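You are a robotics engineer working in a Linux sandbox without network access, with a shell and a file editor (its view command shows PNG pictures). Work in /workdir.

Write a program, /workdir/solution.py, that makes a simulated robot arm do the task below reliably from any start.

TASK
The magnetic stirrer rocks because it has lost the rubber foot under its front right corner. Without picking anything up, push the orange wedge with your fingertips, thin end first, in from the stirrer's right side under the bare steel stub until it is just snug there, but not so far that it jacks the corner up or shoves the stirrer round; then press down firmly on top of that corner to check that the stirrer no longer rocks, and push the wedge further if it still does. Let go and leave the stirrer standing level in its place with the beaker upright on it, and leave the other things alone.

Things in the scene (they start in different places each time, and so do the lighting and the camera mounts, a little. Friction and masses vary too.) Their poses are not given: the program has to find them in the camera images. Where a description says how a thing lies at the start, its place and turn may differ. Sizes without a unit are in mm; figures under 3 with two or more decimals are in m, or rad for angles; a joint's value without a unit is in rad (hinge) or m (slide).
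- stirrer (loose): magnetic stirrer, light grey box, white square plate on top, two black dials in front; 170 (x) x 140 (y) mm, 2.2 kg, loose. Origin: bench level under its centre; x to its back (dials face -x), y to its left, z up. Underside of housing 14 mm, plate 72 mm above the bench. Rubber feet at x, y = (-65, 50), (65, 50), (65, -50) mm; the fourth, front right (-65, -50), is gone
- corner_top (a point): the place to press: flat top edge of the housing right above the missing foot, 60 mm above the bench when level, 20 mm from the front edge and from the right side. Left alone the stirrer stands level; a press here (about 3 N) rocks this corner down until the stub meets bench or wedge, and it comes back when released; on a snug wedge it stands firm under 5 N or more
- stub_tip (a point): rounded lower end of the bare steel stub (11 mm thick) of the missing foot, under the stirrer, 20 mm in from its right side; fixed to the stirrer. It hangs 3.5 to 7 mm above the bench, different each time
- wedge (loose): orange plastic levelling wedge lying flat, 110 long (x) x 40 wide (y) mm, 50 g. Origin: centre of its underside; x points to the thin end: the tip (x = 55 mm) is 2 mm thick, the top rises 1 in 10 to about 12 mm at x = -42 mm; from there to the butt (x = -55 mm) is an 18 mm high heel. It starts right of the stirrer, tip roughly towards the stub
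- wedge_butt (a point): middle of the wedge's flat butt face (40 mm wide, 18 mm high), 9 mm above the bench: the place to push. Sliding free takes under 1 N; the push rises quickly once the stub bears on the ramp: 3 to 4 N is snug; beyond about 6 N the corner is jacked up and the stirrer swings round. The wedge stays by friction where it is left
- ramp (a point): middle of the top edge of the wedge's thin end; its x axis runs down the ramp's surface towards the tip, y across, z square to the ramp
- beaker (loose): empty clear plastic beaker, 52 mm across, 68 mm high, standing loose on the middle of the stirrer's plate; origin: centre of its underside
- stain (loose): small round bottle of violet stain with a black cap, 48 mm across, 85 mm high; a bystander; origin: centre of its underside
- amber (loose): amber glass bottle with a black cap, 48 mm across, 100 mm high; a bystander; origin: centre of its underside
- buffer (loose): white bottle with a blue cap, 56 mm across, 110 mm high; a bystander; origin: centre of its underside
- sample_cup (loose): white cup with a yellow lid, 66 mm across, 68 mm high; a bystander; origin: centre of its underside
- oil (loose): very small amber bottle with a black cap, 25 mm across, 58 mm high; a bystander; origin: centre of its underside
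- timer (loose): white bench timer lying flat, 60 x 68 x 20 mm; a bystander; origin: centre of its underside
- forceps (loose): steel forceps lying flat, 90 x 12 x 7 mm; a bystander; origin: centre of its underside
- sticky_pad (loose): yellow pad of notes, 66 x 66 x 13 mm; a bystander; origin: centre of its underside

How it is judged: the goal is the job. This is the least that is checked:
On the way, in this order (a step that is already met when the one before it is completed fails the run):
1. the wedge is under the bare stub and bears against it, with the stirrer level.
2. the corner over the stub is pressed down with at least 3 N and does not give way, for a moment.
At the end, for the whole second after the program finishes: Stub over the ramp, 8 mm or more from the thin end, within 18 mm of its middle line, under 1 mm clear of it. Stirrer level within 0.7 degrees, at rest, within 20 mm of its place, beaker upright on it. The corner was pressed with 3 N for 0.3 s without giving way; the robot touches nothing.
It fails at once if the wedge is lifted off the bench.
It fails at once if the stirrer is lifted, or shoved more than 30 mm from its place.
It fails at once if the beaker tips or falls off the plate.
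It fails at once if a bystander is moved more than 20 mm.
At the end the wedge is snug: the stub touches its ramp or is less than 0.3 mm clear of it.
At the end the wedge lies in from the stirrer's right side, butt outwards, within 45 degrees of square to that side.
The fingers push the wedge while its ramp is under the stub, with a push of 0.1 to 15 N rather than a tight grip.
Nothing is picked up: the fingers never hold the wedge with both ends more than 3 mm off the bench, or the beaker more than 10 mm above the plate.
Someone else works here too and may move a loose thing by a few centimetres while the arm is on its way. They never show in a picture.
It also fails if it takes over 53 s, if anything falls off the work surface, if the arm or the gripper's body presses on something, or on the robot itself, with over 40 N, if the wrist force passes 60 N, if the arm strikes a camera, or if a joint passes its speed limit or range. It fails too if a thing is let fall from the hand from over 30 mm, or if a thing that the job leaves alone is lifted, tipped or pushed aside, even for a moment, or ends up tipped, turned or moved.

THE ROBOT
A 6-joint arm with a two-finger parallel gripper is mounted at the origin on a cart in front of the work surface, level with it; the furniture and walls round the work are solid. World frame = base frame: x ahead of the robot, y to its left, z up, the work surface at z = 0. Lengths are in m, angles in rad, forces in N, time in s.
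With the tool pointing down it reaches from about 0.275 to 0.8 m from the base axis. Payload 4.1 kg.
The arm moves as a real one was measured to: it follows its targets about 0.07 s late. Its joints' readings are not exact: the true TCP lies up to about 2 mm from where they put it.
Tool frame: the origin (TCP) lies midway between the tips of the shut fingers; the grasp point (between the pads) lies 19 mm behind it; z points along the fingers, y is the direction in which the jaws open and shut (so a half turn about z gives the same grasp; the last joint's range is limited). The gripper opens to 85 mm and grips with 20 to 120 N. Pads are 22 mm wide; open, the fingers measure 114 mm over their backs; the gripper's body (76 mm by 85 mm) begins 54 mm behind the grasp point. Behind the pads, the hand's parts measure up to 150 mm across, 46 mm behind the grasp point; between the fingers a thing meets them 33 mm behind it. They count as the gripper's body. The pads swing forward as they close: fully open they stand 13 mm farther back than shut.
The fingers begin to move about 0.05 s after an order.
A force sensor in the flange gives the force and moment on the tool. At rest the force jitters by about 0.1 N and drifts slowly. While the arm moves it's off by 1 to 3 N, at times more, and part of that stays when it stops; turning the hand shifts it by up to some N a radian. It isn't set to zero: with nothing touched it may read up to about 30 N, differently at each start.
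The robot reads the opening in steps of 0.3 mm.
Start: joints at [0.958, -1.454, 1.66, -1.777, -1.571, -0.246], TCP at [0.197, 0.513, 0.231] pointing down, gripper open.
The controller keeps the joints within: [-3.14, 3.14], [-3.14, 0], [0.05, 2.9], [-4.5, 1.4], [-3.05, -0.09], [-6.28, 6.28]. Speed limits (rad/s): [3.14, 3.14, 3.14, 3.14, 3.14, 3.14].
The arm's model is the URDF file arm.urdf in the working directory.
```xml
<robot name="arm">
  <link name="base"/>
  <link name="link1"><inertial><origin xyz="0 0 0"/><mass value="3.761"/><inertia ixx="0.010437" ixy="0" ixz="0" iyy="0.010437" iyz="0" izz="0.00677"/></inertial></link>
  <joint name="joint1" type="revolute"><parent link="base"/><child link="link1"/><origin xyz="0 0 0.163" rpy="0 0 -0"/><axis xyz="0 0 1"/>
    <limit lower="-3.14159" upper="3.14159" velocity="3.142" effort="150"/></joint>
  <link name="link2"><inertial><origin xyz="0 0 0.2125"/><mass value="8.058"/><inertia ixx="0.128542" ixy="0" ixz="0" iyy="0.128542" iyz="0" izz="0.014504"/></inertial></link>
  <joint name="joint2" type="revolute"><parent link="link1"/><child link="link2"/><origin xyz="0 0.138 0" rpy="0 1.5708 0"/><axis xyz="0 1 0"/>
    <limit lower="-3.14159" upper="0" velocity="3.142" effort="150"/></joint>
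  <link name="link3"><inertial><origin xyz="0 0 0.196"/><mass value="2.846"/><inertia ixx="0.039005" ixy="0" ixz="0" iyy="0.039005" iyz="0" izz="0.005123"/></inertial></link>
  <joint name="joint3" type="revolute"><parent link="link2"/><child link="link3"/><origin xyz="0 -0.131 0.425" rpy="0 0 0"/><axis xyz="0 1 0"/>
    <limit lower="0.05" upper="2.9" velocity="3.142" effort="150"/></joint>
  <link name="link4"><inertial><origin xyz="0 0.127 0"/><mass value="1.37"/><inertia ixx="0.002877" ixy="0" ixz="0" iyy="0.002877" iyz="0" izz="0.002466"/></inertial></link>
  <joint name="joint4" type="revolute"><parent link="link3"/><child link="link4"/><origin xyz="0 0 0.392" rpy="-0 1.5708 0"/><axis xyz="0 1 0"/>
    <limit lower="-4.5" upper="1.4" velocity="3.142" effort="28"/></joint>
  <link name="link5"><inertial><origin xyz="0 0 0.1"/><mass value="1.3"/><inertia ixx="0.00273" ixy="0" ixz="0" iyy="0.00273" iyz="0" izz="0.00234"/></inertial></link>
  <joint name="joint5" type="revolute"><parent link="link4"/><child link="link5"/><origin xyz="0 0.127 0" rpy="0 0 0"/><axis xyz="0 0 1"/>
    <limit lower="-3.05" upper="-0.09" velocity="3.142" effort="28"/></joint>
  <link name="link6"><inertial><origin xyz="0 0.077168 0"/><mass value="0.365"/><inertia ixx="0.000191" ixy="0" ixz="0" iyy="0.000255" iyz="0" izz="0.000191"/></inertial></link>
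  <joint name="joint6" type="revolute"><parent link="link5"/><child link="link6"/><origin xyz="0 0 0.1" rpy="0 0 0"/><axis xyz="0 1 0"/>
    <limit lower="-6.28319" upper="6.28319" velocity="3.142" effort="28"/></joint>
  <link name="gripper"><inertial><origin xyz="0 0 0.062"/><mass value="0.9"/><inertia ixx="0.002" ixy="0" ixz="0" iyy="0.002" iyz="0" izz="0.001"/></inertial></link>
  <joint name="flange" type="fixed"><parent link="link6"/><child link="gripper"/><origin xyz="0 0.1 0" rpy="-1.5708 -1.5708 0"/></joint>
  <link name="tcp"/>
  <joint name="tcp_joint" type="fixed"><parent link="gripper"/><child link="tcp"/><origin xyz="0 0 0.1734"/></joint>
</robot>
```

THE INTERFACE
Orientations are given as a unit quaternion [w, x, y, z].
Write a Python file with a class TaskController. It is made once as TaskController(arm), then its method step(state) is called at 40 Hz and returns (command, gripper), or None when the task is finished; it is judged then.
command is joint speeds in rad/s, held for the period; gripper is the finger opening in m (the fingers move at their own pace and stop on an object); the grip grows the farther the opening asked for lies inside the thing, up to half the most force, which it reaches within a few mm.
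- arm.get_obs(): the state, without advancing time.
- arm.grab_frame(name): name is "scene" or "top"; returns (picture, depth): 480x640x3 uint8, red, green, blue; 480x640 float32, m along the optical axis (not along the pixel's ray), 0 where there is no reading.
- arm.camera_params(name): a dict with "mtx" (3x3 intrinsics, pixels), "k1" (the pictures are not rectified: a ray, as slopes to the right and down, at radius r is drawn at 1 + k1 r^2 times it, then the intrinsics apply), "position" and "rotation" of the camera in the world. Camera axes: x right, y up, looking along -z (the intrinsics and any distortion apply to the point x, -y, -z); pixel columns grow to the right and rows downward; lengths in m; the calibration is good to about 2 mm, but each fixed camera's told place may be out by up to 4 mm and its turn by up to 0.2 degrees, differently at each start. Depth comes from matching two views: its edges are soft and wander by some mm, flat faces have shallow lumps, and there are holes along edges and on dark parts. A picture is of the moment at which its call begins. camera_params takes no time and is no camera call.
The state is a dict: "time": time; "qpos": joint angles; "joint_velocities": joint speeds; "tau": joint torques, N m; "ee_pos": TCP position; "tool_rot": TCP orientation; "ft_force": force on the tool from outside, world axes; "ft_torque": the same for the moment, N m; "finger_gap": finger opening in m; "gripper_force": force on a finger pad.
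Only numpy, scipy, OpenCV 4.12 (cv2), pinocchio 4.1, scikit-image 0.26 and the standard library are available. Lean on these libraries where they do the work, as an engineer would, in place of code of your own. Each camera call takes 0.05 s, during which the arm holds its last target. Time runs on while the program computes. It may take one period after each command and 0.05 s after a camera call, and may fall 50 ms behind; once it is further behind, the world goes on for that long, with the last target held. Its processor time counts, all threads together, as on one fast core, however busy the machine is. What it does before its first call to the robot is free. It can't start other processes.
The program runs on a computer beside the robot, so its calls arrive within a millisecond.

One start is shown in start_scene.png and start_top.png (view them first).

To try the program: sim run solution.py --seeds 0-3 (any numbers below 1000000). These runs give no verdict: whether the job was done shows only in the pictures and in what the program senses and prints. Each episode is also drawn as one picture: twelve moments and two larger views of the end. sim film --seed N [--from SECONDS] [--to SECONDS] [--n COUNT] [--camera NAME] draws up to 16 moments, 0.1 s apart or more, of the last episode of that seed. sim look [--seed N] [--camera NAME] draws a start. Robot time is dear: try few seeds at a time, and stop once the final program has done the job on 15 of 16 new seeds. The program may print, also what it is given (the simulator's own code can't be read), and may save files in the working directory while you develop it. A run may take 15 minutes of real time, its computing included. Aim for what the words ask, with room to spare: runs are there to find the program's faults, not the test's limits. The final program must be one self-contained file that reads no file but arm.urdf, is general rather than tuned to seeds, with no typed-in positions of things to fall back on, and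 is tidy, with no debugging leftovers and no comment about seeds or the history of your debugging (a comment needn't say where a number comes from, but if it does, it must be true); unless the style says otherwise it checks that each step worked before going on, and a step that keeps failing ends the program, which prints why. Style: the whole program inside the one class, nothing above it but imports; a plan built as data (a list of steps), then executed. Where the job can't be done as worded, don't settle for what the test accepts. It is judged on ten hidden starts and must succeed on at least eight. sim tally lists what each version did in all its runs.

View /workdir/start_scene.png

View /workdir/start_top.png

```bash
cd /workdir; ls -la; sim --help; sim run --help; sim look --help; sim film --help; nproc; python3 -c "import matplotlib; print('mpl')"
```

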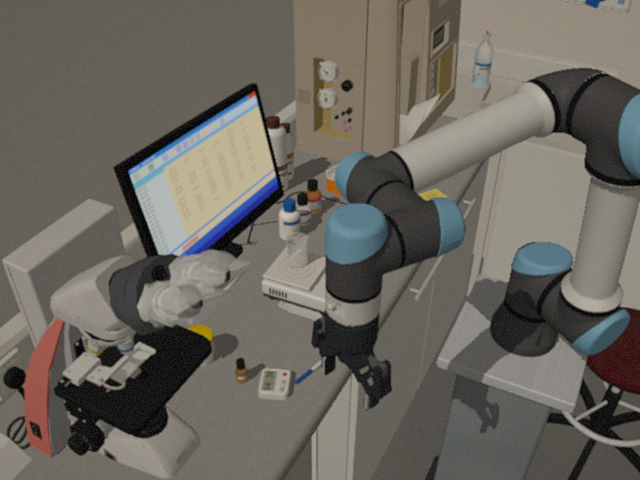

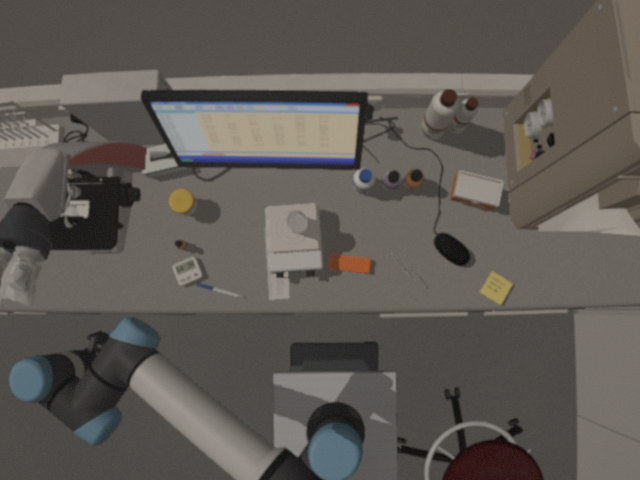

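```text
total 932
drwxr-xr-x  3 agent agent   4096 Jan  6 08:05 .
drwxr-xr-x 23 root  root    4096 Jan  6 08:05 ..
-rw-r--r--  1 agent agent   2853 Jan  1  1970 arm.urdf
drwxr-xr-x  2 agent agent   4096 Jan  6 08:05 pics
-rw-r--r--  1 agent agent 531090 Jan  1  1970 start_scene.png
-rw-r--r--  1 agent agent 404357 Jan  1  1970 start_top.png
usage: sim [-h] {run,look,film,tally} ...

positional arguments:
  {run,look,film,tally}

options:
  -h, --help            show this help message and exit
usage: sim run [-h] [--seeds SEEDS] [--film] program

positional arguments:
  program

options:
  -h, --help     show this help message and exit
  --seeds SEEDS
  --film
usage: sim look [-h] [--seed SEED] [--camera CAMERA]

options:
  -h, --help       show this help message and exit
  --seed SEED
  --camera CAMERA
usage: sim film [-h] [--seed SEED] [--from START] [--to STOP] [--n N]
                [--camera CAMERA]

options:
  -h, --help       show this help message and exit
  --seed SEED
  --from START
  --to STOP
  --n N
  --camera CAMERA
4
Traceback (most recent call last):
  File "<string>", line 1, in <module>
    import matplotlib; print('mpl')
    ^^^^^^^^^^^^^^^^^
ModuleNotFoundError: No module named 'matplotlib'
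```

```bash
cd /workdir; mkdir -p dev; cat > dev/grab.py <<'E'
import numpy as np, pickle, time, os
class TaskController:
    def __init__(s, arm):
        s.arm=arm
    def step(s, st):
        d={'st':st}
        for n in ('top','scene'):
            d[n]=[s.arm.grab_frame(n) for _ in range(3)]
            d[n+'_p']=s.arm.camera_params(n)
        k=0
        while os.path.exists(f'/workdir/dev/g{k}.pkl'): k+=1
        pickle.dump(d,open(f'/workdir/dev/g{k}.pkl','wb'))
        print(k,st,d['top_p'],d['scene_p'])
        return None
E
time sim run dev/grab.py --seeds 0-3; ls dev pics; sim tally
```

```text
seed 0: ran (1.6 s)
  peaks (forces smoothed over 0.04 s; joint_speed as a share of its limit): {'wrist_N': 0.02, 'joint_speed': 0.0}
  printed:
    2 {'time': 0.0, 'qpos': array([ 0.9579  , -1.4535  ,  1.660008, -1.777296, -1.5708  , -0.246108]), 'joint_velocities': array([ 0.00113154, -0.00092984, -0.00269683, -0.00152811, -0.00204623,
            0.00041752]), 'tau': array([ 2.29831636e-02, -2.79080072e+01, -2.26732364e+01, -2.54549813e+00,
            2.83758355e-03,  1.14725963e-02]), 'ee_pos': array([0.19722648, 0.5133994 , 0.23130186]), 'tool_rot': array([ 3.17216531e-06,  8.24202415e-01,  5.66295311e-01, -3.26256870e-06]), 'ft_force': array([  7.28130427,  13.79892284, -23.10070834]), 'ft_torque': array([ 0.33256718, -0.42917374, -0.15098406]), 'gripper_force': 0.0, 'finger_gap': 0.08544900000000001} {'mtx': array([[531.19974928,   0.        , 327.46378932],
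           [  0.        , 531.19974928, 232.67900099],
           [  0.        ,   0.        ,   1.        ]]), 'k1': -0.14573065235454852, 'position': array([0.33892478, 0.03418014, 1.37255265]), 'rotation': array([ 0.70670774,  0.05088988, -0.05226107, -0.70373516])} {'mtx': array([[633.88177929,   0.        , 318.44610082],
           [  0.        , 633.88177929, 242.35283391],
           [  0.        ,   0.        ,   1.        ]]), 'k1': -0.15580785286592835, 'position': array([-0.05527546,  1.07176364,  0.99487063]), 'rotation': array([-0.20082407, -0.10969211,  0.42739321,  0.87462699])}
seed 1: ran (1.6 s)
  peaks (forces smoothed over 0.04 s; joint_speed as a share of its limit): {'wrist_N': 0.02, 'joint_speed': 0.0}
  printed:
    0 {'time': 0.0, 'qpos': array([ 0.9579  , -1.4535  ,  1.659996, -1.777308, -1.5708  , -0.246096]), 'joint_velocities': array([-0.00082712,  0.00045088, -0.00227909, -0.00046718,  0.0034041 ,
            0.0028889 ]), 'tau': array([ 2.91906099e-02, -2.79455436e+01, -2.26590688e+01, -2.54124709e+00,
            3.44693480e-02,  2.66791418e-02]), 'ee_pos': array([0.19723081, 0.51340555, 0.23130886]), 'tool_rot': array([-1.00904689e-06,  8.24205813e-01,  5.66290366e-01,  7.98544131e-06]), 'ft_force': array([  2.00080894, -13.29447858,  -5.96059559]), 'ft_torque': array([-0.14131025,  0.05437659, -0.16071857]), 'gripper_force': 0.0, 'finger_gap': 0.08544900000000001} {'mtx': array([[531.19974928,   0.        , 327.46378932],
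           [  0.        , 531.19974928, 232.67900099],
           [  0.        ,   0.        ,   1.        ]]), 'k1': -0.14573065235454852, 'position': array([0.34117457, 0.02273457, 1.36965689]), 'rotation': array([-0.69909574, -0.04046135,  0.0452579 ,  0.71244631])} {'mtx': array([[633.88177929,   0.        , 318.44610082],
           [  0.        , 633.88177929, 242.35283391],
           [  0.        ,   0.        ,   1.        ]]), 'k1': -0.15580785286592835, 'position': array([-0.03996959,  1.08956428,  0.99945519]), 'rotation': array([-0.2217811 , -0.11058072,  0.42570356,  0.8702652 ])}
seed 2: ran (1.6 s)
  peaks (forces smoothed over 0.04 s; joint_speed as a share of its limit): {'wrist_N': 0.02, 'joint_speed': 0.0}
  printed:
    3 {'time': 0.0, 'qpos': array([ 0.957912, -1.4535  ,  1.660008, -1.777296, -1.5708  , -0.246096]), 'joint_velocities': array([-0.00118033, -0.00131752,  0.00194074,  0.00067263,  0.00203168,
           -0.00166514]), 'tau': array([ 2.30859965e-02, -2.79707760e+01, -2.26743550e+01, -2.54606878e+00,
            5.43497576e-03, -2.05970412e-02]), 'ee_pos': array([0.19722032, 0.51340177, 0.23130186]), 'tool_rot': array([ 3.17220446e-06,  8.24202415e-01,  5.66295311e-01, -3.26253063e-06]), 'ft_force': array([ -0.54615432,  -4.95127838, -19.86154492]), 'ft_torque': array([ 0.17872548,  0.2679062 , -0.07094019]), 'gripper_force': 0.0, 'finger_gap': 0.08544900000000001} {'mtx': array([[531.19974928,   0.        , 327.46378932],
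           [  0.        , 531.19974928, 232.67900099],
           [  0.        ,   0.        ,   1.        ]]), 'k1': -0.14573065235454852, 'position': array([0.3256932 , 0.01616647, 1.39629136]), 'rotation': array([-0.69492893, -0.05135208,  0.04825009,  0.71561768])} {'mtx': array([[633.88177929,   0.        , 318.44610082],
           [  0.        , 633.88177929, 242.35283391],
           [  0.        ,   0.        ,   1.        ]]), 'k1': -0.15580785286592835, 'position': array([-0.05929952,  1.06985221,  1.00544573]), 'rotation': array([-0.22046521, -0.10650092,  0.42604379,  0.87094164])}
seed 3: ran (1.6 s)
  peaks (forces smoothed over 0.04 s; joint_speed as a share of its limit): {'wrist_N': 0.02, 'joint_speed': 0.0}
  printed:
    1 {'time': 0.0, 'qpos': array([ 0.9579  , -1.4535  ,  1.659996, -1.777296, -1.570788, -0.246096]), 'joint_velocities': array([-0.00164678,  0.00136676,  0.00044955,  0.00123645, -0.00024408,
           -0.001     ]), 'tau': array([-8.72219923e-04, -2.80131689e+01, -2.26808039e+01, -2.51395428e+00,
            1.89428314e-02, -4.08244206e-03]), 'ee_pos': array([0.19722623, 0.51340476, 0.23130766]), 'tool_rot': array([-4.54242649e-06,  8.24205813e-01,  5.66290366e-01,  2.70829936e-07]), 'ft_force': array([6.55559938, 0.07888649, 0.81777873]), 'ft_torque': array([ 0.00254884, -0.08683255, -0.04188064]), 'gripper_force': 0.0, 'finger_gap': 0.08544900000000001} {'mtx': array([[531.19974928,   0.        , 327.46378932],
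           [  0.        , 531.19974928, 232.67900099],
           [  0.        ,   0.        ,   1.        ]]), 'k1': -0.14573065235454852, 'position': array([0.34117623, 0.01561584, 1.39163018]), 'rotation': array([-0.70109682, -0.04707409,  0.04382789,  0.71015941])} {'mtx': array([[633.88177929,   0.        , 318.44610082],
           [  0.        , 633.88177929, 242.35283391],
           [  0.        ,   0.        ,   1.        ]]), 'k1': -0.15580785286592835, 'position': array([-0.05039731,  1.08107666,  1.00956495]), 'rotation': array([-0.22919083, -0.10280399,  0.42822391,  0.86805943])}
4 run
dev:
g0.pkl
g1.pkl
g2.pkl
g3.pkl
grab.py

pics:
version 1, dev/grab.py: 4 runs, on seeds 0-3; peak wrist force 0 N, highest fall 0 mm, largest shift of a thing to be left alone 0 mm
The program as it stands hasn't run.

real	0m11.125s
user	0m0.028s
sys	0m0.004s
```

```bash
cd /workdir; cat > dev/v.py <<'E'
import pickle, numpy as np, cv2
from scipy.spatial.transform import Rotation as R
def cloud(dep,p):
    K=p['mtx'];v,u=np.mgrid[:480,:640]
    xd=(u-K[0,2])/K[0,0];yd=(v-K[1,2])/K[1,1];x,y=xd.copy(),yd.copy()
    for _ in range(10):
        f=1+p['k1']*(x*x+y*y);x=xd/f;y=yd/f
    Rm=R.from_quat(np.roll(p['rotation'],-1)).as_matrix()
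    return np.stack([x,-y,-np.ones_like(x)],-1)@Rm.T*dep[...,None]+p['position']
if __name__=='__main__':
  rows=[]
  for k in range(4):
    d=pickle.load(open(f'dev/g{k}.pkl','rb'))
    im,dep=d['top'][0];P=cloud(dep,d['top_p'])
    z=cv2.applyColorMap(np.clip((P[...,2]+.01)/.1*255,0,255).astype('u1'),cv2.COLORMAP_TURBO);z[dep==0]=0
    c=lambda a:cv2.resize(a[170:320,240:440],None,fx=4,fy=4,interpolation=cv2.INTER_NEAREST)
    rows.append(np.hstack([c(cv2.convertScaleAbs(im[...,::-1],alpha=1.4)),c(z)]))
    print(np.std(d['top'][0][1][280:300,380:400]-d['top'][1][1][280:300,380:400]),np.std(P[280:300,330:400,2]),np.mean(P[280:300,330:400,2]), np.std(d['top'][0][0].astype(float)-d['top'][1][0]))
  cv2.imwrite('dev/a.png',np.vstack(rows[:2]));cv2.imwrite('dev/b.png',np.vstack(rows[2:]))
E
python3 dev/v.py
```

View /workdir/dev/a.png

View /workdir/dev/b.png

```text
0.06813096 0.08957611441773723 0.005665961915405934 2.213416010992278
0.15440448 0.09107300976188365 0.005026412423150373 2.1793112848187226
0.06805018 0.0894316146882168 0.010451566312614043 2.1032761623686005
0.1381379 0.052623812696744474 0.00970955785458364 2.1699822197069203
```

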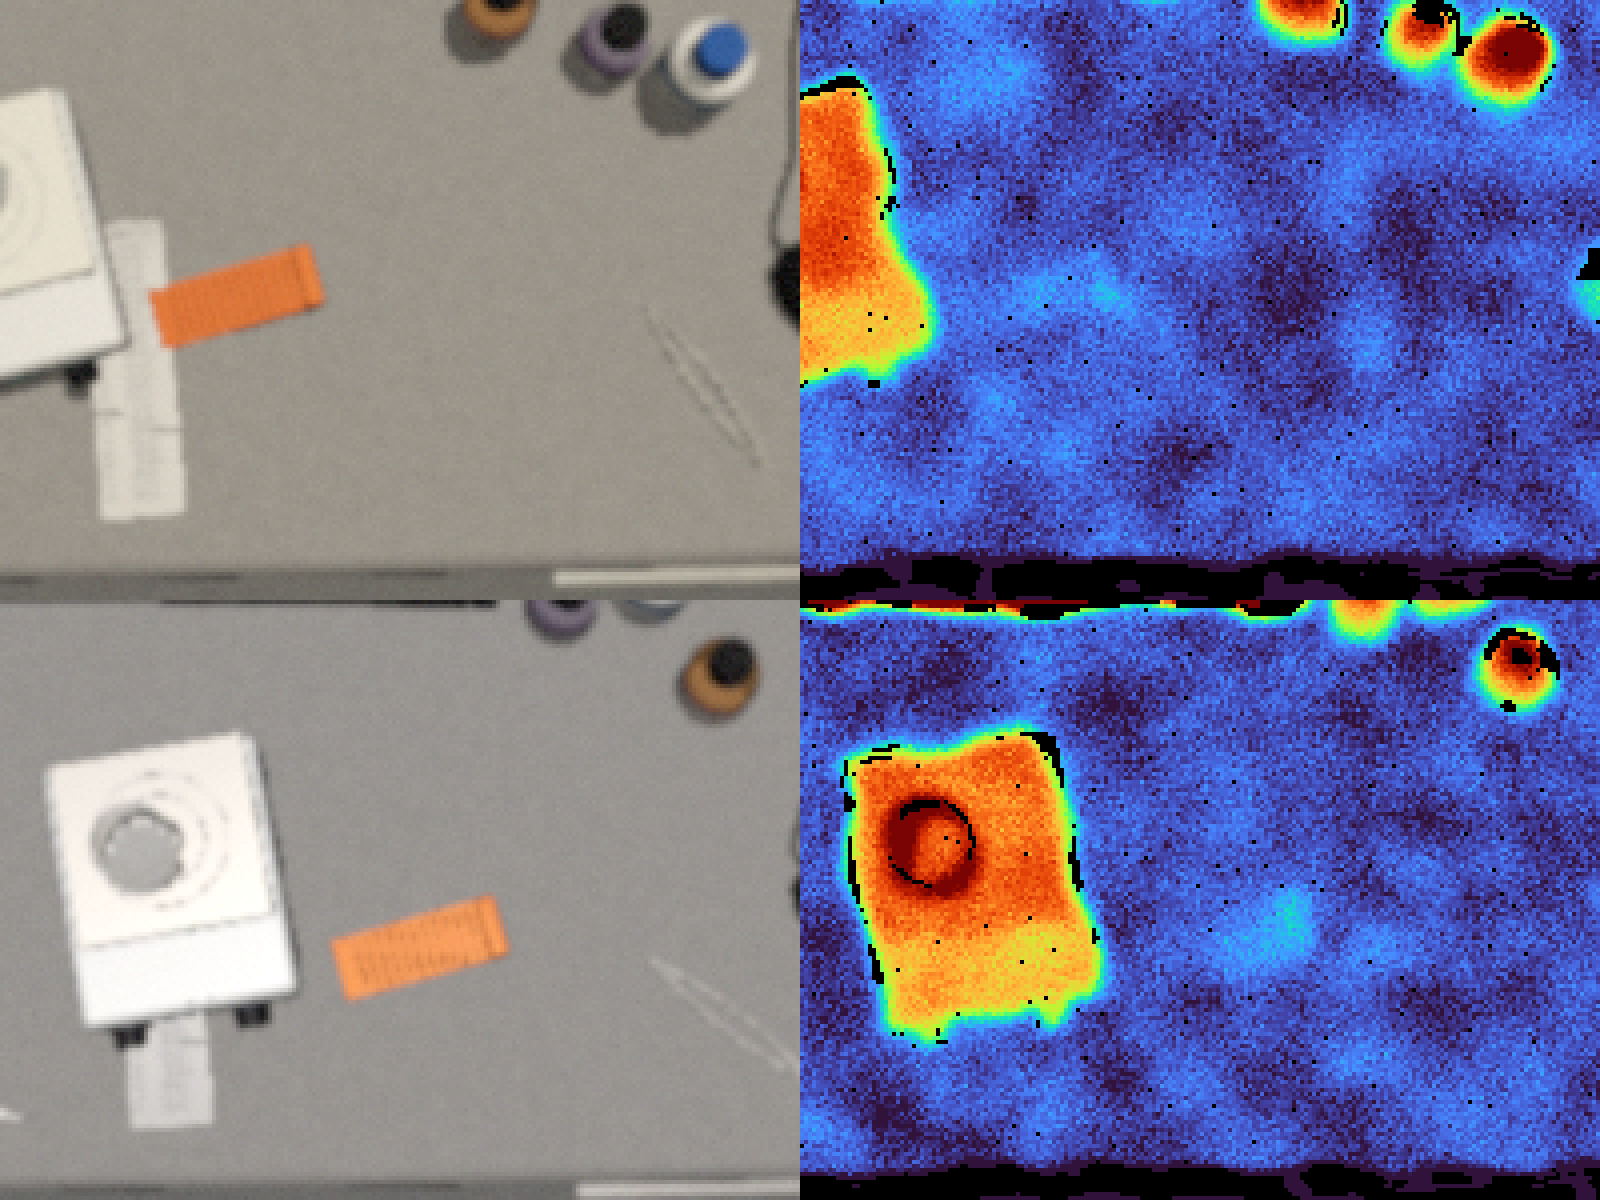

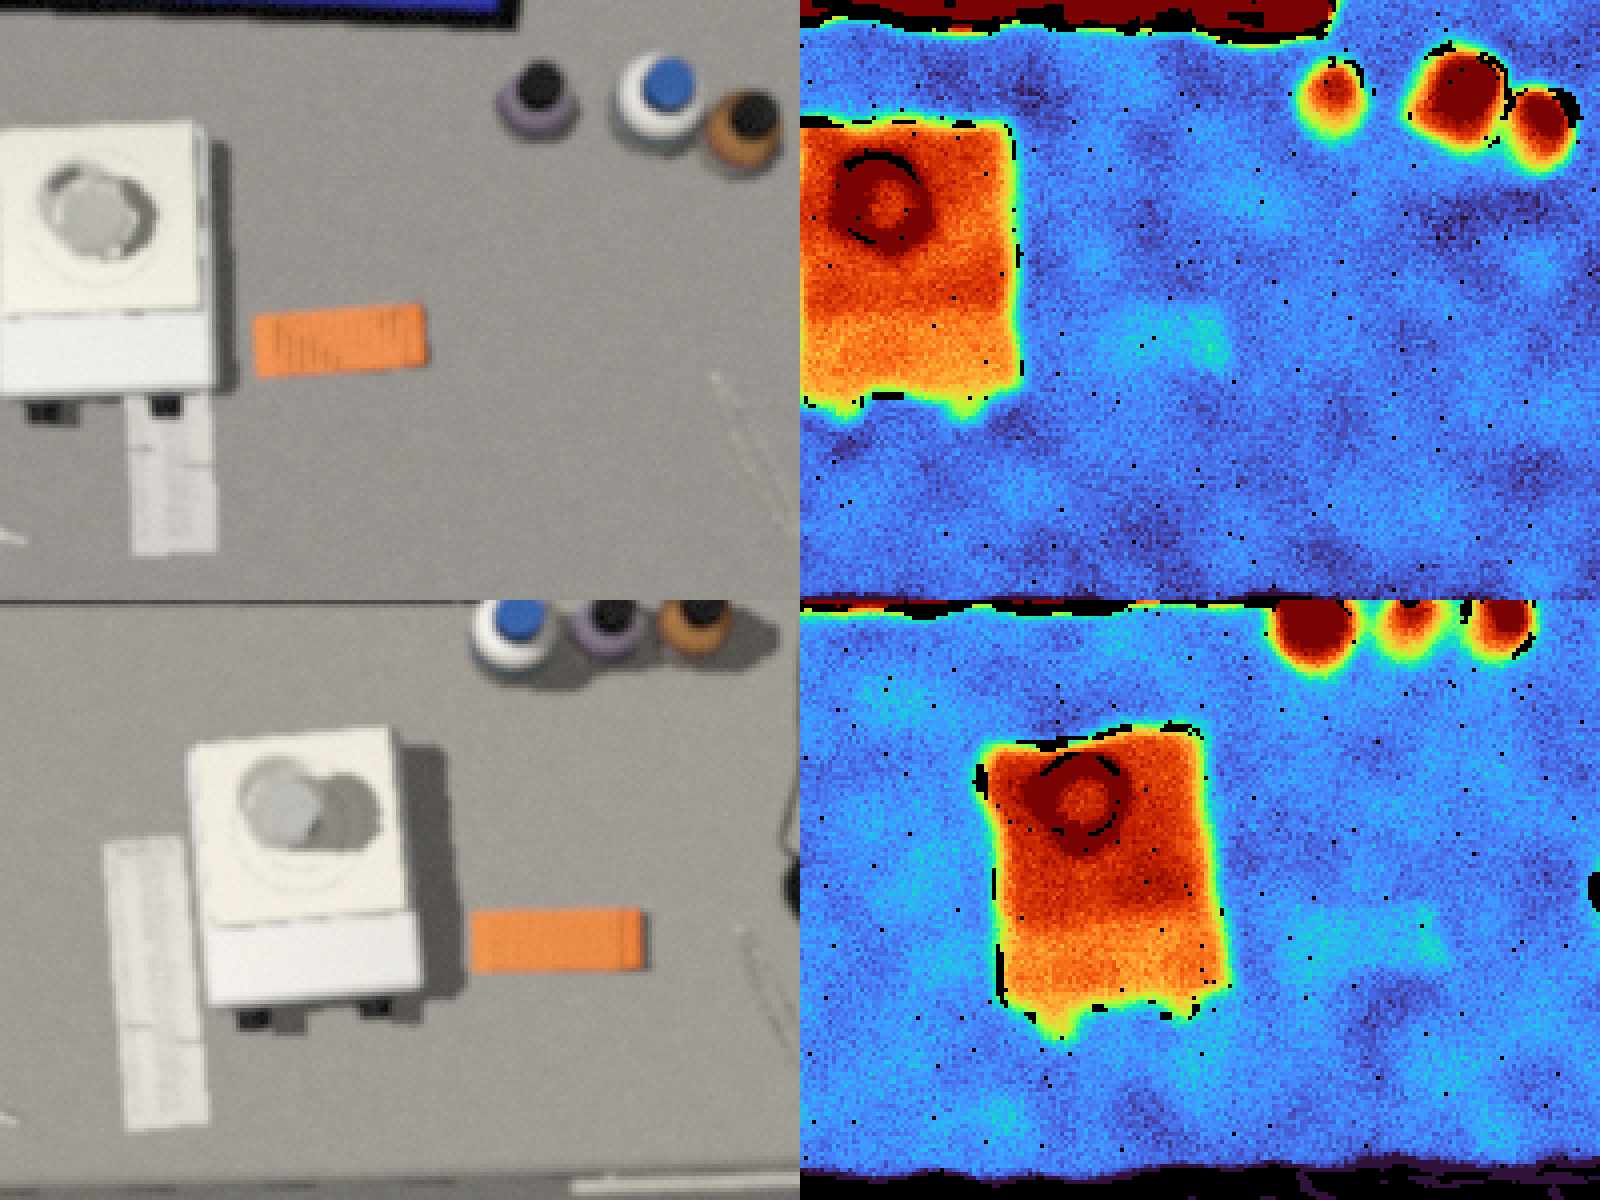

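```bash
cd /workdir; sim look --seed 4 --camera foo; sim look --seed 4; cat > dev/v2.py <<'E'
import sys;sys.path.insert(0,'dev')
from v import *
def proj(P,p):
    Rm=R.from_quat(np.roll(p['rotation'],-1)).as_matrix();c=(P-p['position'])@Rm
    x=c[...,0]/-c[...,2];y=c[...,1]/c[...,2];f=1+p['k1']*(x*x+y*y);K=p['mtx']
    return np.stack([K[0,0]*x*f+K[0,2],K[1,1]*y*f+K[1,2]],-1)
if __name__=='__main__':
  rows=[]
  for k in range(4):
    d=pickle.load(open(f'dev/g{k}.pkl','rb'))
    im=np.mean([f[0] for f in d['top']],0).astype('f4')
    X,Y=np.meshgrid(.68-np.arange(600)*.0005,.28-np.arange(800)*.0005,indexing='ij')
    uv=proj(np.stack([X,Y,X*0+.06],-1),d['top_p']).astype('f4')
    rows.append(np.clip(cv2.remap(im,uv[...,0],uv[...,1],cv2.INTER_CUBIC)[...,::-1]*1.25,0,255))
  cv2.imwrite('dev/a.png',np.vstack([np.hstack(rows[:2]),np.hstack(rows[2:])]))
  rows=[cv2.resize(pickle.load(open(f'dev/g{k}.pkl','rb'))['scene'][0][0][180:360,200:440,::-1],(800,600),interpolation=cv2.INTER_CUBIC) for k in range(4)]
  cv2.imwrite('dev/b.png',np.vstack([np.hstack(rows[:2]),np.hstack(rows[2:])]))
E
python3 dev/v2.py; ls pics
```

View /workdir/dev/a.png

View /workdir/dev/b.png

```text
picture: /workdir/pics/look_2.png
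look_2.png
refused: cameras: scene, top
[ WARN:0@0.594] global loadsave.cpp:1063 imwrite_ Unsupported depth image for selected encoder is fallbacked to CV_8U.
```

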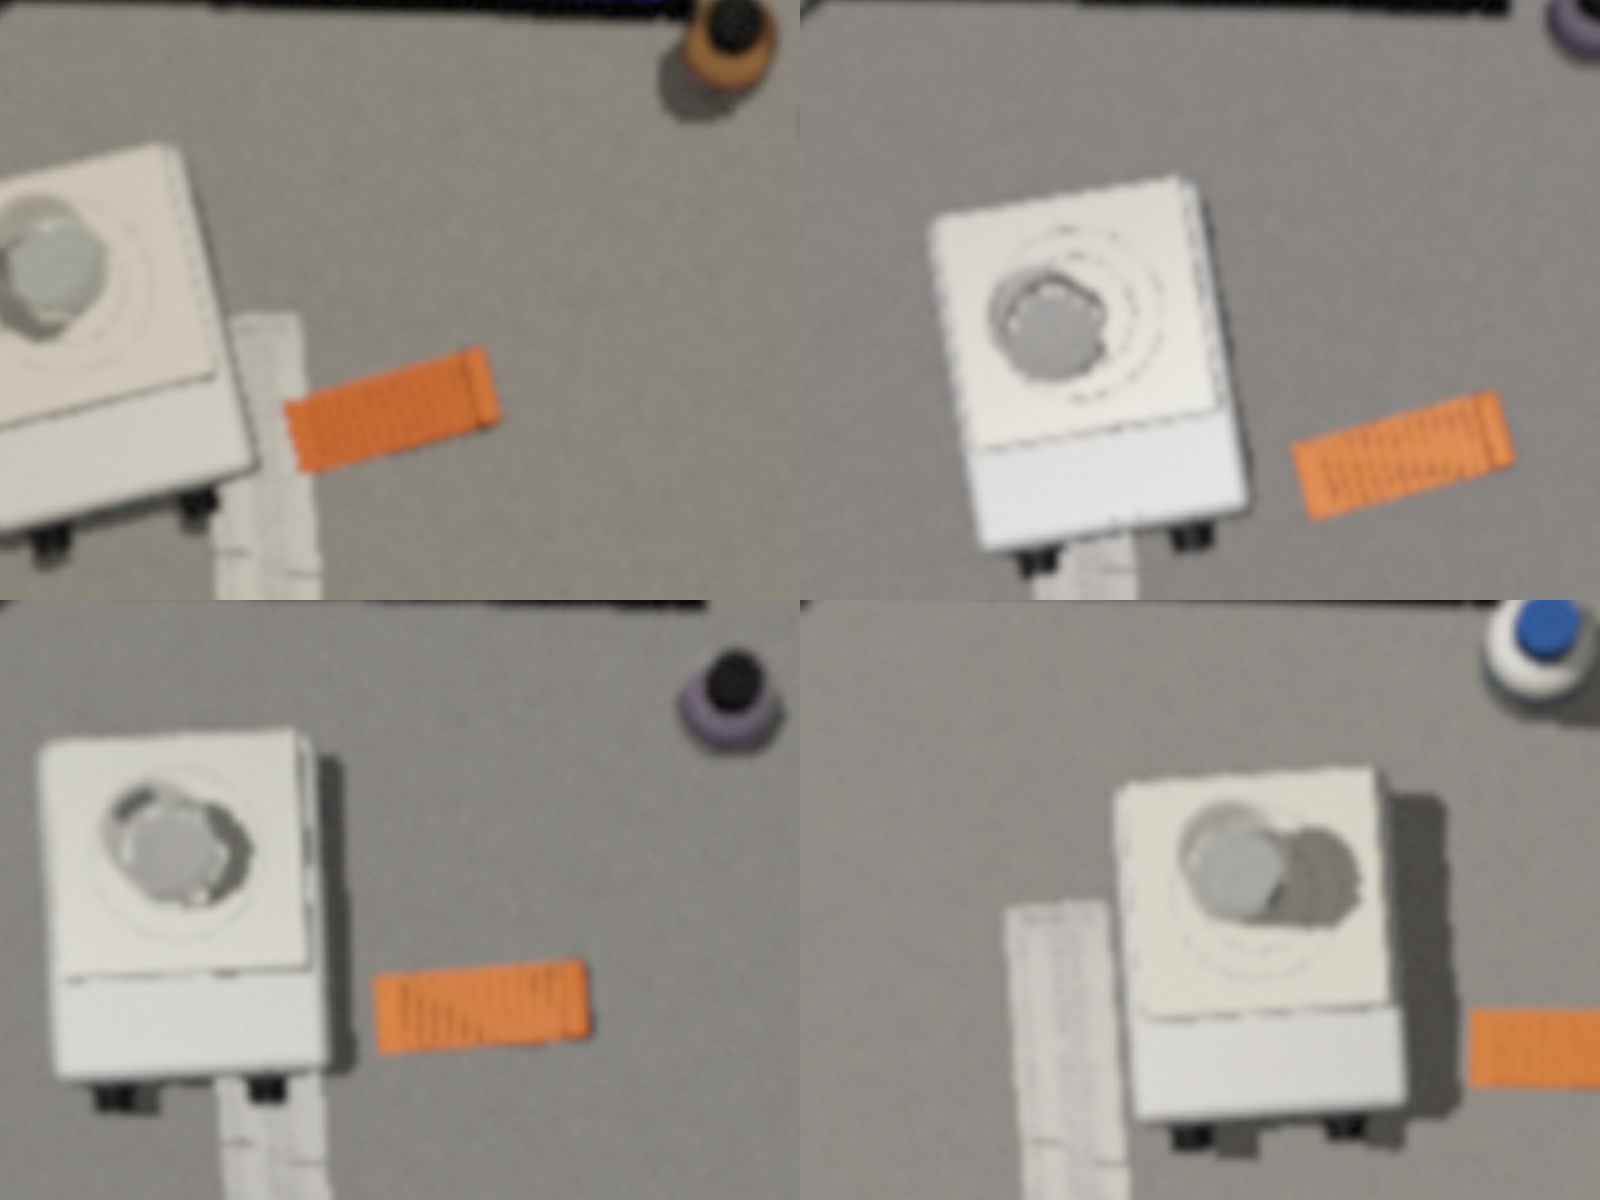

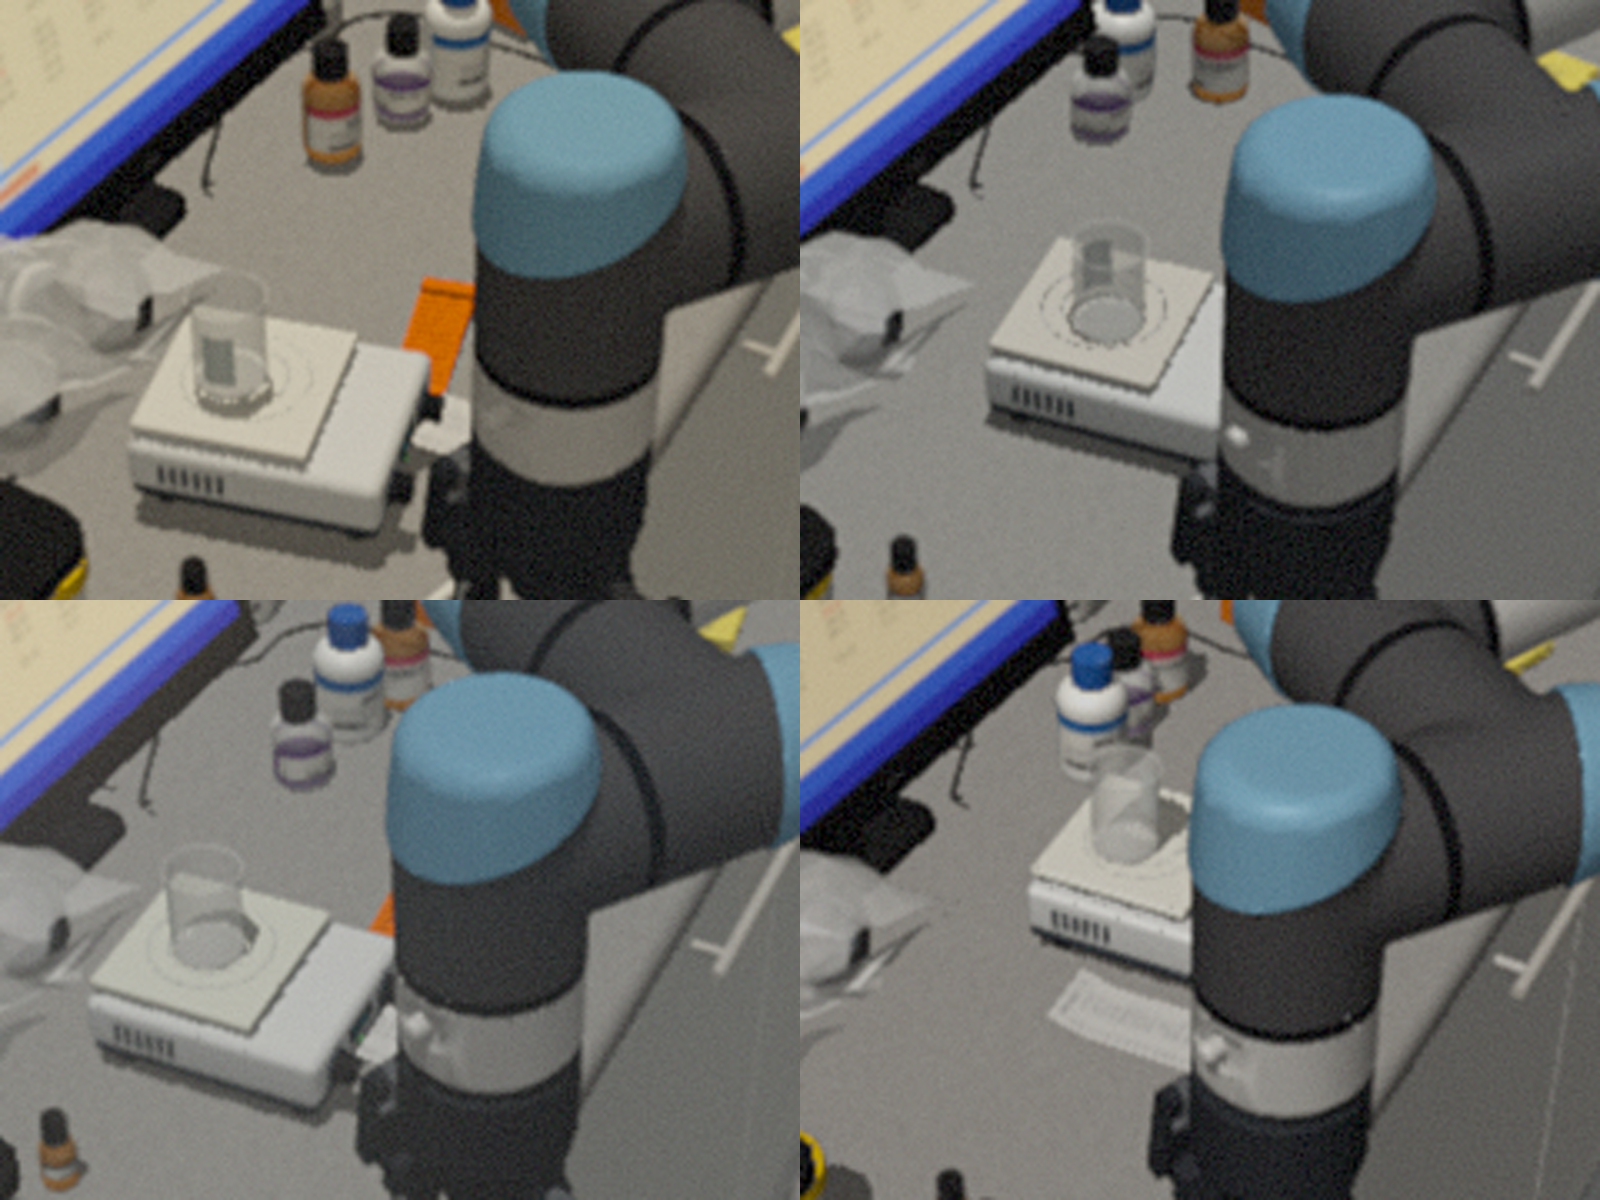

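```bash
cd /workdir; cat > dev/core.py <<'E'
import cv2
import numpy as np
import pinocchio as pin
from scipy.optimize import least_squares
from scipy.spatial.transform import Rotation


class Core:
    class StepFailed(Exception):
        pass
    DT = 0.025
    UP = np.array([0.0, 0.0, 1.0])
    STIRRER_HALF = np.array([0.085, 0.070])
    HOUSING_TOP = 0.060
    PLATE_TOP = 0.072
    STUB = np.array([-0.065, -0.050])
    WEDGE_HALF = np.array([0.055, 0.020])
    HEEL_TOP = 0.018

    def __init__(self, arm):
        self.arm = arm
        self.model = pin.buildModelFromUrdf("arm.urdf")
        self.data = self.model.createData()
        self.tcp = self.model.getFrameId("tcp")
        self.camera = arm.camera_params("top")
        self.camera_rot = Rotation.from_quat(np.roll(self.camera["rotation"], -1)).as_matrix()
        self.stirrer = self.wedge = None
        rows, cols = np.mgrid[:480:2, :640:2]
        self.rays = self._rays(np.stack([cols, rows], -1))

    @staticmethod
    def _turn(angle):
        return np.array([[np.cos(angle), -np.sin(angle)], [np.sin(angle), np.cos(angle)]])

    def _to_world(self, pose, points):
        return np.asarray(points) @ self._turn(pose[2]).T + pose[:2]

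    def _to_local(self, pose, points):
        return (np.asarray(points) - pose[:2]) @ self._turn(pose[2])

    def _rays(self, pixels):
        slopes = cv2.undistortPoints(pixels.reshape(-1, 1, 2).astype(float), self.camera["mtx"],
                                     np.array([self.camera["k1"], 0, 0, 0])).reshape(pixels.shape)
        return np.dstack([slopes * [1, -1], -np.ones(pixels.shape[:2])]) @ self.camera_rot.T

    def _sample(self, image, xy, z):
        points = np.dstack([xy, np.broadcast_to(z, xy.shape[:2])])
        local = (points - self.camera["position"]) @ self.camera_rot
        slopes = local[..., :2] * [1, -1] / -local[..., 2:]
        slopes *= 1 + self.camera["k1"] * np.sum(slopes ** 2, -1, keepdims=True)
        mtx = self.camera["mtx"]
        pixels = (slopes * np.diag(mtx)[:2] + mtx[:2, 2]).astype(np.float32)
        return cv2.remap(image, pixels, None, cv2.INTER_LINEAR)

    def _find_rectangle(self, mask, height, half, tolerance, name):
        count, labels, stats, _ = cv2.connectedComponentsWithStats(mask.astype(np.uint8))
        best, best_error = None, tolerance
        for label in range(1, count):
            if stats[label, cv2.CC_STAT_AREA] < 40:
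                continue
            rays = self.rays[labels == label]
            origin = self.camera["position"]
            xy = origin[:2] + rays[:, :2] * (height - origin[2]) / rays[:, 2:]
            centre, size, angle = cv2.minAreaRect(xy.astype(np.float32))
            error = np.abs(np.sort(size)[::-1] - 2 * half).max()
            if error < best_error:
                best, best_error = np.array([*centre, np.radians(angle + 90 * (size[0] < size[1]))]), error
        if best is None:
            raise self.StepFailed(f"the {name} is not to be seen")
        return best

    def _fit_outline(self, signal, heights, pose, outline, name):
        points, z, normals = outline[:, :2], outline[:, 2:3], outline[:, 3:]
        for reach in (0.014, 0.007, 0.005):
            offsets = np.arange(-reach, reach + 1e-6, 0.0005)
            lines = self._to_world(pose, points[:, None] + offsets[:, None] * normals[:, None])
            profiles = cv2.GaussianBlur(self._sample(signal, lines, z), (9, 1), 2.0)
            fall = -np.gradient(profiles, axis=1)
            seen = self._sample(heights, lines, z).max(1) < z[:, 0] + 0.06
            if seen.sum() < 10:
                raise self.StepFailed(f"the {name} is hidden")
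            weights = np.clip(fall - 0.6 * fall.max(1, keepdims=True), 1e-9, None)
            edges = np.sum(lines * weights[..., None], 1) / weights.sum(1, keepdims=True)
            def misfit(p):
                return np.sum((self._to_local(p, edges) - points) * normals, 1)[seen]
            pose = least_squares(misfit, pose, loss="cauchy", f_scale=0.001, x_scale=[1, 1, 20], max_nfev=12).x
        self.dbg=(edges[seen],z[seen],misfit(pose))
        if np.mean(np.abs(misfit(pose)) < 0.0025) < 0.6:
            raise self.StepFailed(f"the {name}'s outline does not fit the picture")
        return pose

    def _stirrer_outline(self):
        (a, b), top = self.STIRRER_HALF, self.HOUSING_TOP
        sides = [(x, s * b, top, 0, s) for x in np.linspace(-0.85 * a, 0.85 * a, 16) for s in (-1, 1)]
        front = [(-a, y, top, -1, 0) for y in np.linspace(-0.8 * b, 0.8 * b, 14)]
        back = [(a, y, top, 1, 0) for y in np.linspace(-0.8 * b, 0.8 * b, 14)]
        return np.array(sides + front + back)

    def _wedge_outline(self):
        a, b = self.WEDGE_HALF
        sides = [(x, s * b, 0.002 + 0.1 * (a - x), 0, s) for x in np.linspace(-0.9 * a, 0.9 * a, 20) for s in (-1, 1)]
        ends = [(s * a, y, z, s, 0) for y in np.linspace(-0.7 * b, 0.7 * b, 7) for s, z in ((1, 0.002), (-1, self.HEEL_TOP))]
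        return np.array(sides + ends)

    def _look(self):
        picture, depth = self.arm.grab_frame("top")
        self.last=(picture,depth)
        picture = picture.astype(np.float32)
        coarse_depth = cv2.medianBlur(depth, 5)[::2, ::2]
        coarse = (self.camera["position"][2] + self.rays[..., 2] * coarse_depth).astype(np.float32)
        coarse[coarse_depth == 0] = 0
        coarse -= np.median(coarse[(np.abs(coarse) < 0.025) & (coarse_depth > 0)])
        heights = cv2.resize(coarse, (640, 480), interpolation=cv2.INTER_NEAREST)
        red, green, blue = cv2.split(picture)
        orange = ((red - blue > 0.45 * red) & (red - green > 0.25 * red) & (red > 50))[::2, ::2]
        box = ((coarse > 0.035) & (coarse < 0.17)).astype(np.uint8)
        box = cv2.morphologyEx(box, cv2.MORPH_CLOSE, np.ones((3, 3), np.uint8))
        box = cv2.morphologyEx(box, cv2.MORPH_OPEN, cv2.getStructuringElement(cv2.MORPH_ELLIPSE, (13, 13)))
        stirrer = self._find_rectangle(box, self.HOUSING_TOP, self.STIRRER_HALF, 0.025, "stirrer")
        wedge = self._find_rectangle(orange & (coarse < 0.05), 0.008, self.WEDGE_HALF, 0.02, "wedge")
        if self._to_local(stirrer, wedge[:2])[1] > 0:
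            stirrer[2] += np.pi
        if self._to_local(wedge, stirrer[:2])[0] < 0:
            wedge[2] += np.pi
        self.c=(stirrer.copy(),wedge.copy())
        stirrer = self._fit_outline(green, heights, stirrer, self._stirrer_outline(), "stirrer")
        self.d1=self.dbg
        wedge = self._fit_outline(red - blue, heights, wedge, self._wedge_outline(), "wedge")
        self.stirrer,self.wedge=stirrer,wedge
E
cat > dev/t1.py <<'E'
import sys,time;sys.path.insert(0,'dev')
from v2 import *
from core import Core
np.set_printoptions(precision=1,suppress=True,linewidth=200)
class A:
    def __init__(s,d): s.d=d;s.i=0
    def camera_params(s,n): return s.d[n+'_p']
    def grab_frame(s,n): s.i+=1;return s.d[n][s.i%3]
for k in range(4):
    d=pickle.load(open(f'dev/g{k}.pkl','rb'));c=Core(A(d))
    for i in range(2):
        t=time.process_time();c._look();t=time.process_time()-t
        S=[1e3,1e3,57.3]
        print(k,c.c[0]*S,c.stirrer*S,c.c[1]*S,c.wedge*S,'stub in wedge',c._to_local(c.wedge,c._to_world(c.stirrer,c.STUB))*1e3,round(t,3))
    m=c.d1[2]*1e3;print(m[:32:2],m[1:32:2],m[32:46],m[46:],sep='\n');print(c.dbg[2]*1e3)
E
python3 dev/t1.py
```

```text
0 [511.1 236.9  14.5] [512.8 235.6  13.7] [479.4  85.9 105. ] [479.7  86.6 104.8] stub in wedge [86.9 -4.1] 0.052
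0 [509.9 237.8  14.5] [511.8 239.8  13.6] [479.4  85.9 105. ] [479.7  86.6 104.8] stub in wedge [91.4 -4.2] 0.052
[-1.9 -1.9 -1.7 -1.9 -1.7 -1.4 -1.8 -0.6 -0.5 -0.4 -0.   0.1 -0.  -0.5 -0.4 -0.2]
[-2.6 -2.7 -2.7 -2.8 -2.7 -2.7 -2.8 -2.6 -2.7 -2.7 -2.9 -3.  -3.  -2.9 -2.8 -2.6]
[-2.  -0.3  0.5  0.4 -0.2 -0.3 -0.4 -0.2 -0.3  0.3  1.   1.   0.6 -0.1]
[ 0.   0.1  0.1 -0.  -0.  -0.5 -0.   0.3  0.2  0.   0.2 -0.  -0.  -0. ]
[ 0.3 -0.3  0.2 -0.1  0.2  0.1  0.2  0.5  0.1  0.3 -0.   0.3  0.2  0.5  0.2  0.5  0.2  0.5  0.   0.3  0.   0.4  0.4  0.1  0.2 -0.1  0.1 -0.2  0.1  0.1  0.2 -0.2  0.5 -0.2 -0.4 -0.1 -1.5 -0.1 -1.3
 -1.1 -0.9 -0.7 -1.1 -0.9 -0.8 -1.  -0.8 -0.9 -1.  -0.7 -1.4 -0.9 -0.8 -0.9]
1 [496.7 138.1  10.6] [498.  138.1   9.4] [456.8 -23.2 105.2] [457.  -22.7 105. ] stub in wedge [101.3 -11.7] 0.041
1 [497.3 137.2  10.7] [497.9 138.1   9.4] [456.8 -23.2 105.2] [457.  -22.7 105. ] stub in wedge [101.3 -11.6] 0.037
[-1.1 -0.8 -0.8 -0.9 -0.4 -0.3 -0.5  0.  -0.4 -0.3 -0.4 -0.1 -0.4 -0.2 -0.7 -0.6]
[-2.7 -2.7 -2.8 -2.5 -3.  -2.6 -2.2 -2.9 -2.5 -2.4 -2.7 -2.3 -2.2 -2.4 -2.3 -2.7]
[-1.7  0.3 -0.2  0.1 -1.4 -1.5 -2.4 -2.5 -2.2 -2.4  0.3  0.6 -0.2 -1.2]
[-0.2  0.3 -0.4  0.2 -0.4 -0.3 -0.1 -0.7  0.2 -0.4 -0.9 -0.4 -0.6  0.1]
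[ 0.  -0.1  0.   0.2  0.4  0.9  0.7  0.8  0.7  0.6  0.6  0.1  0.4  0.8  0.7  0.7  0.7  0.6  0.6  0.7  0.5  0.7  0.6  0.5  0.7  0.6  0.4  0.6  0.6  0.6  0.3  0.5  0.5  0.4  0.5  0.5  0.4  0.5  0.7
  0.3  0.1  0.   0.   0.  -0.1 -0.1  0.1 -0.  -0.1 -0.  -0.   0.2  0.1  0.1]
2 [526.3 188.7   0.8] [527.8 187.8   3.1] [481.7  38.7  94.1] [482.2  39.9  93.9] stub in wedge [95.4 10.2] 0.042
2 [523.7 188.8   0.8] [527.7 187.9   2.9] [481.7  38.7  94.1] [482.3  39.9  93.9] stub in wedge [95.7 10.4] 0.045
[-1.5 -1.7 -1.5 -1.7 -1.3 -1.1 -0.9 -0.8 -1.2 -1.  -0.9 -0.5 -0.9 -0.9 -0.5 -1.4]
[-1.  -0.9 -0.6 -0.6 -0.7 -1.  -1.3 -1.8 -1.2 -1.4 -1.1 -0.8 -0.6 -0.7 -0.5 -0.8]
[-1.9 -1.1  0.3  0.8 -2.1 -2.3  0.1 -0.5 -0.6  0.3  0.7  0.7  0.5 -1.1]
[ 0.3 -0.6 -0.6 -0.5 -0.1  0.3  0.4 -0.1 -0.4 -0.4 -0.1  0.1  0.7  0.4]
[ 0.2 -0.  -0.1 -0.2  0.2  0.3  0.5  0.6  0.6  1.2  0.5  1.   0.3  0.8  0.3  0.5  0.7  0.3  0.5  0.1  0.1  0.3  0.2  0.7  0.2  0.6  0.4  0.6  0.4  0.4  0.5  0.3  0.4  0.1  0.5  0.3  0.6  0.3  0.4
  0.3  0.1  0.   0.1  0.2  0.1  0.1  0.1 -0.1  0.1 -0.1  0.2  0.2 -0.   0.3]
3 [510.2  50.4   4.6] [508.   49.    3.9] [ 459.6 -114.3   88.2] [ 460.7 -113.2   88.6] stub in wedge [107.5  16.7] 0.042
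3 [508.2  50.3   2.1] [508.   49.1   4. ] [ 459.6 -114.3   88.2] [ 460.6 -113.1   88.7] stub in wedge [107.5  16.6] 0.032
[-2.1 -2.3 -2.1 -2.2 -2.2 -2.  -2.  -2.5 -1.8 -2.5 -2.1 -2.1 -2.  -1.8 -1.9 -3.6]
[-1.2 -0.9 -0.9 -1.2 -0.5 -0.6 -1.1 -0.5 -0.6 -1.5 -0.4 -0.3 -1.2  0.2 -0.1 -1.1]
[-0.3  0.4  1.   0.3 -0.1 -0.2 -0.4 -0.4  0.  -0.3  0.1  1.   0.1 -1.6]
[-0.7 -0.2  0.5 -0.3 -0.2  0.5 -0.4  0.2  0.7 -0.2 -0.   0.5 -0.1 -0.2]
[-0.1 -0.2 -0.  -0.2  0.1  0.3  0.1  0.3  0.1  0.2  0.1  0.4  0.4  0.2  0.4 -0.   0.4  0.1  0.   0.  -0.1  0.1 -0.   0.4  0.2  0.2  0.4  0.2  0.4  0.1  0.6  0.2  0.1 -0.  -0.2 -0.  -0.1 -0.   0.2
  0.5  0.2  0.1  0.1  0.4  0.2  0.2  0.2  0.   0.3  0.2  0.2  0.3  0.1  0.1]
```

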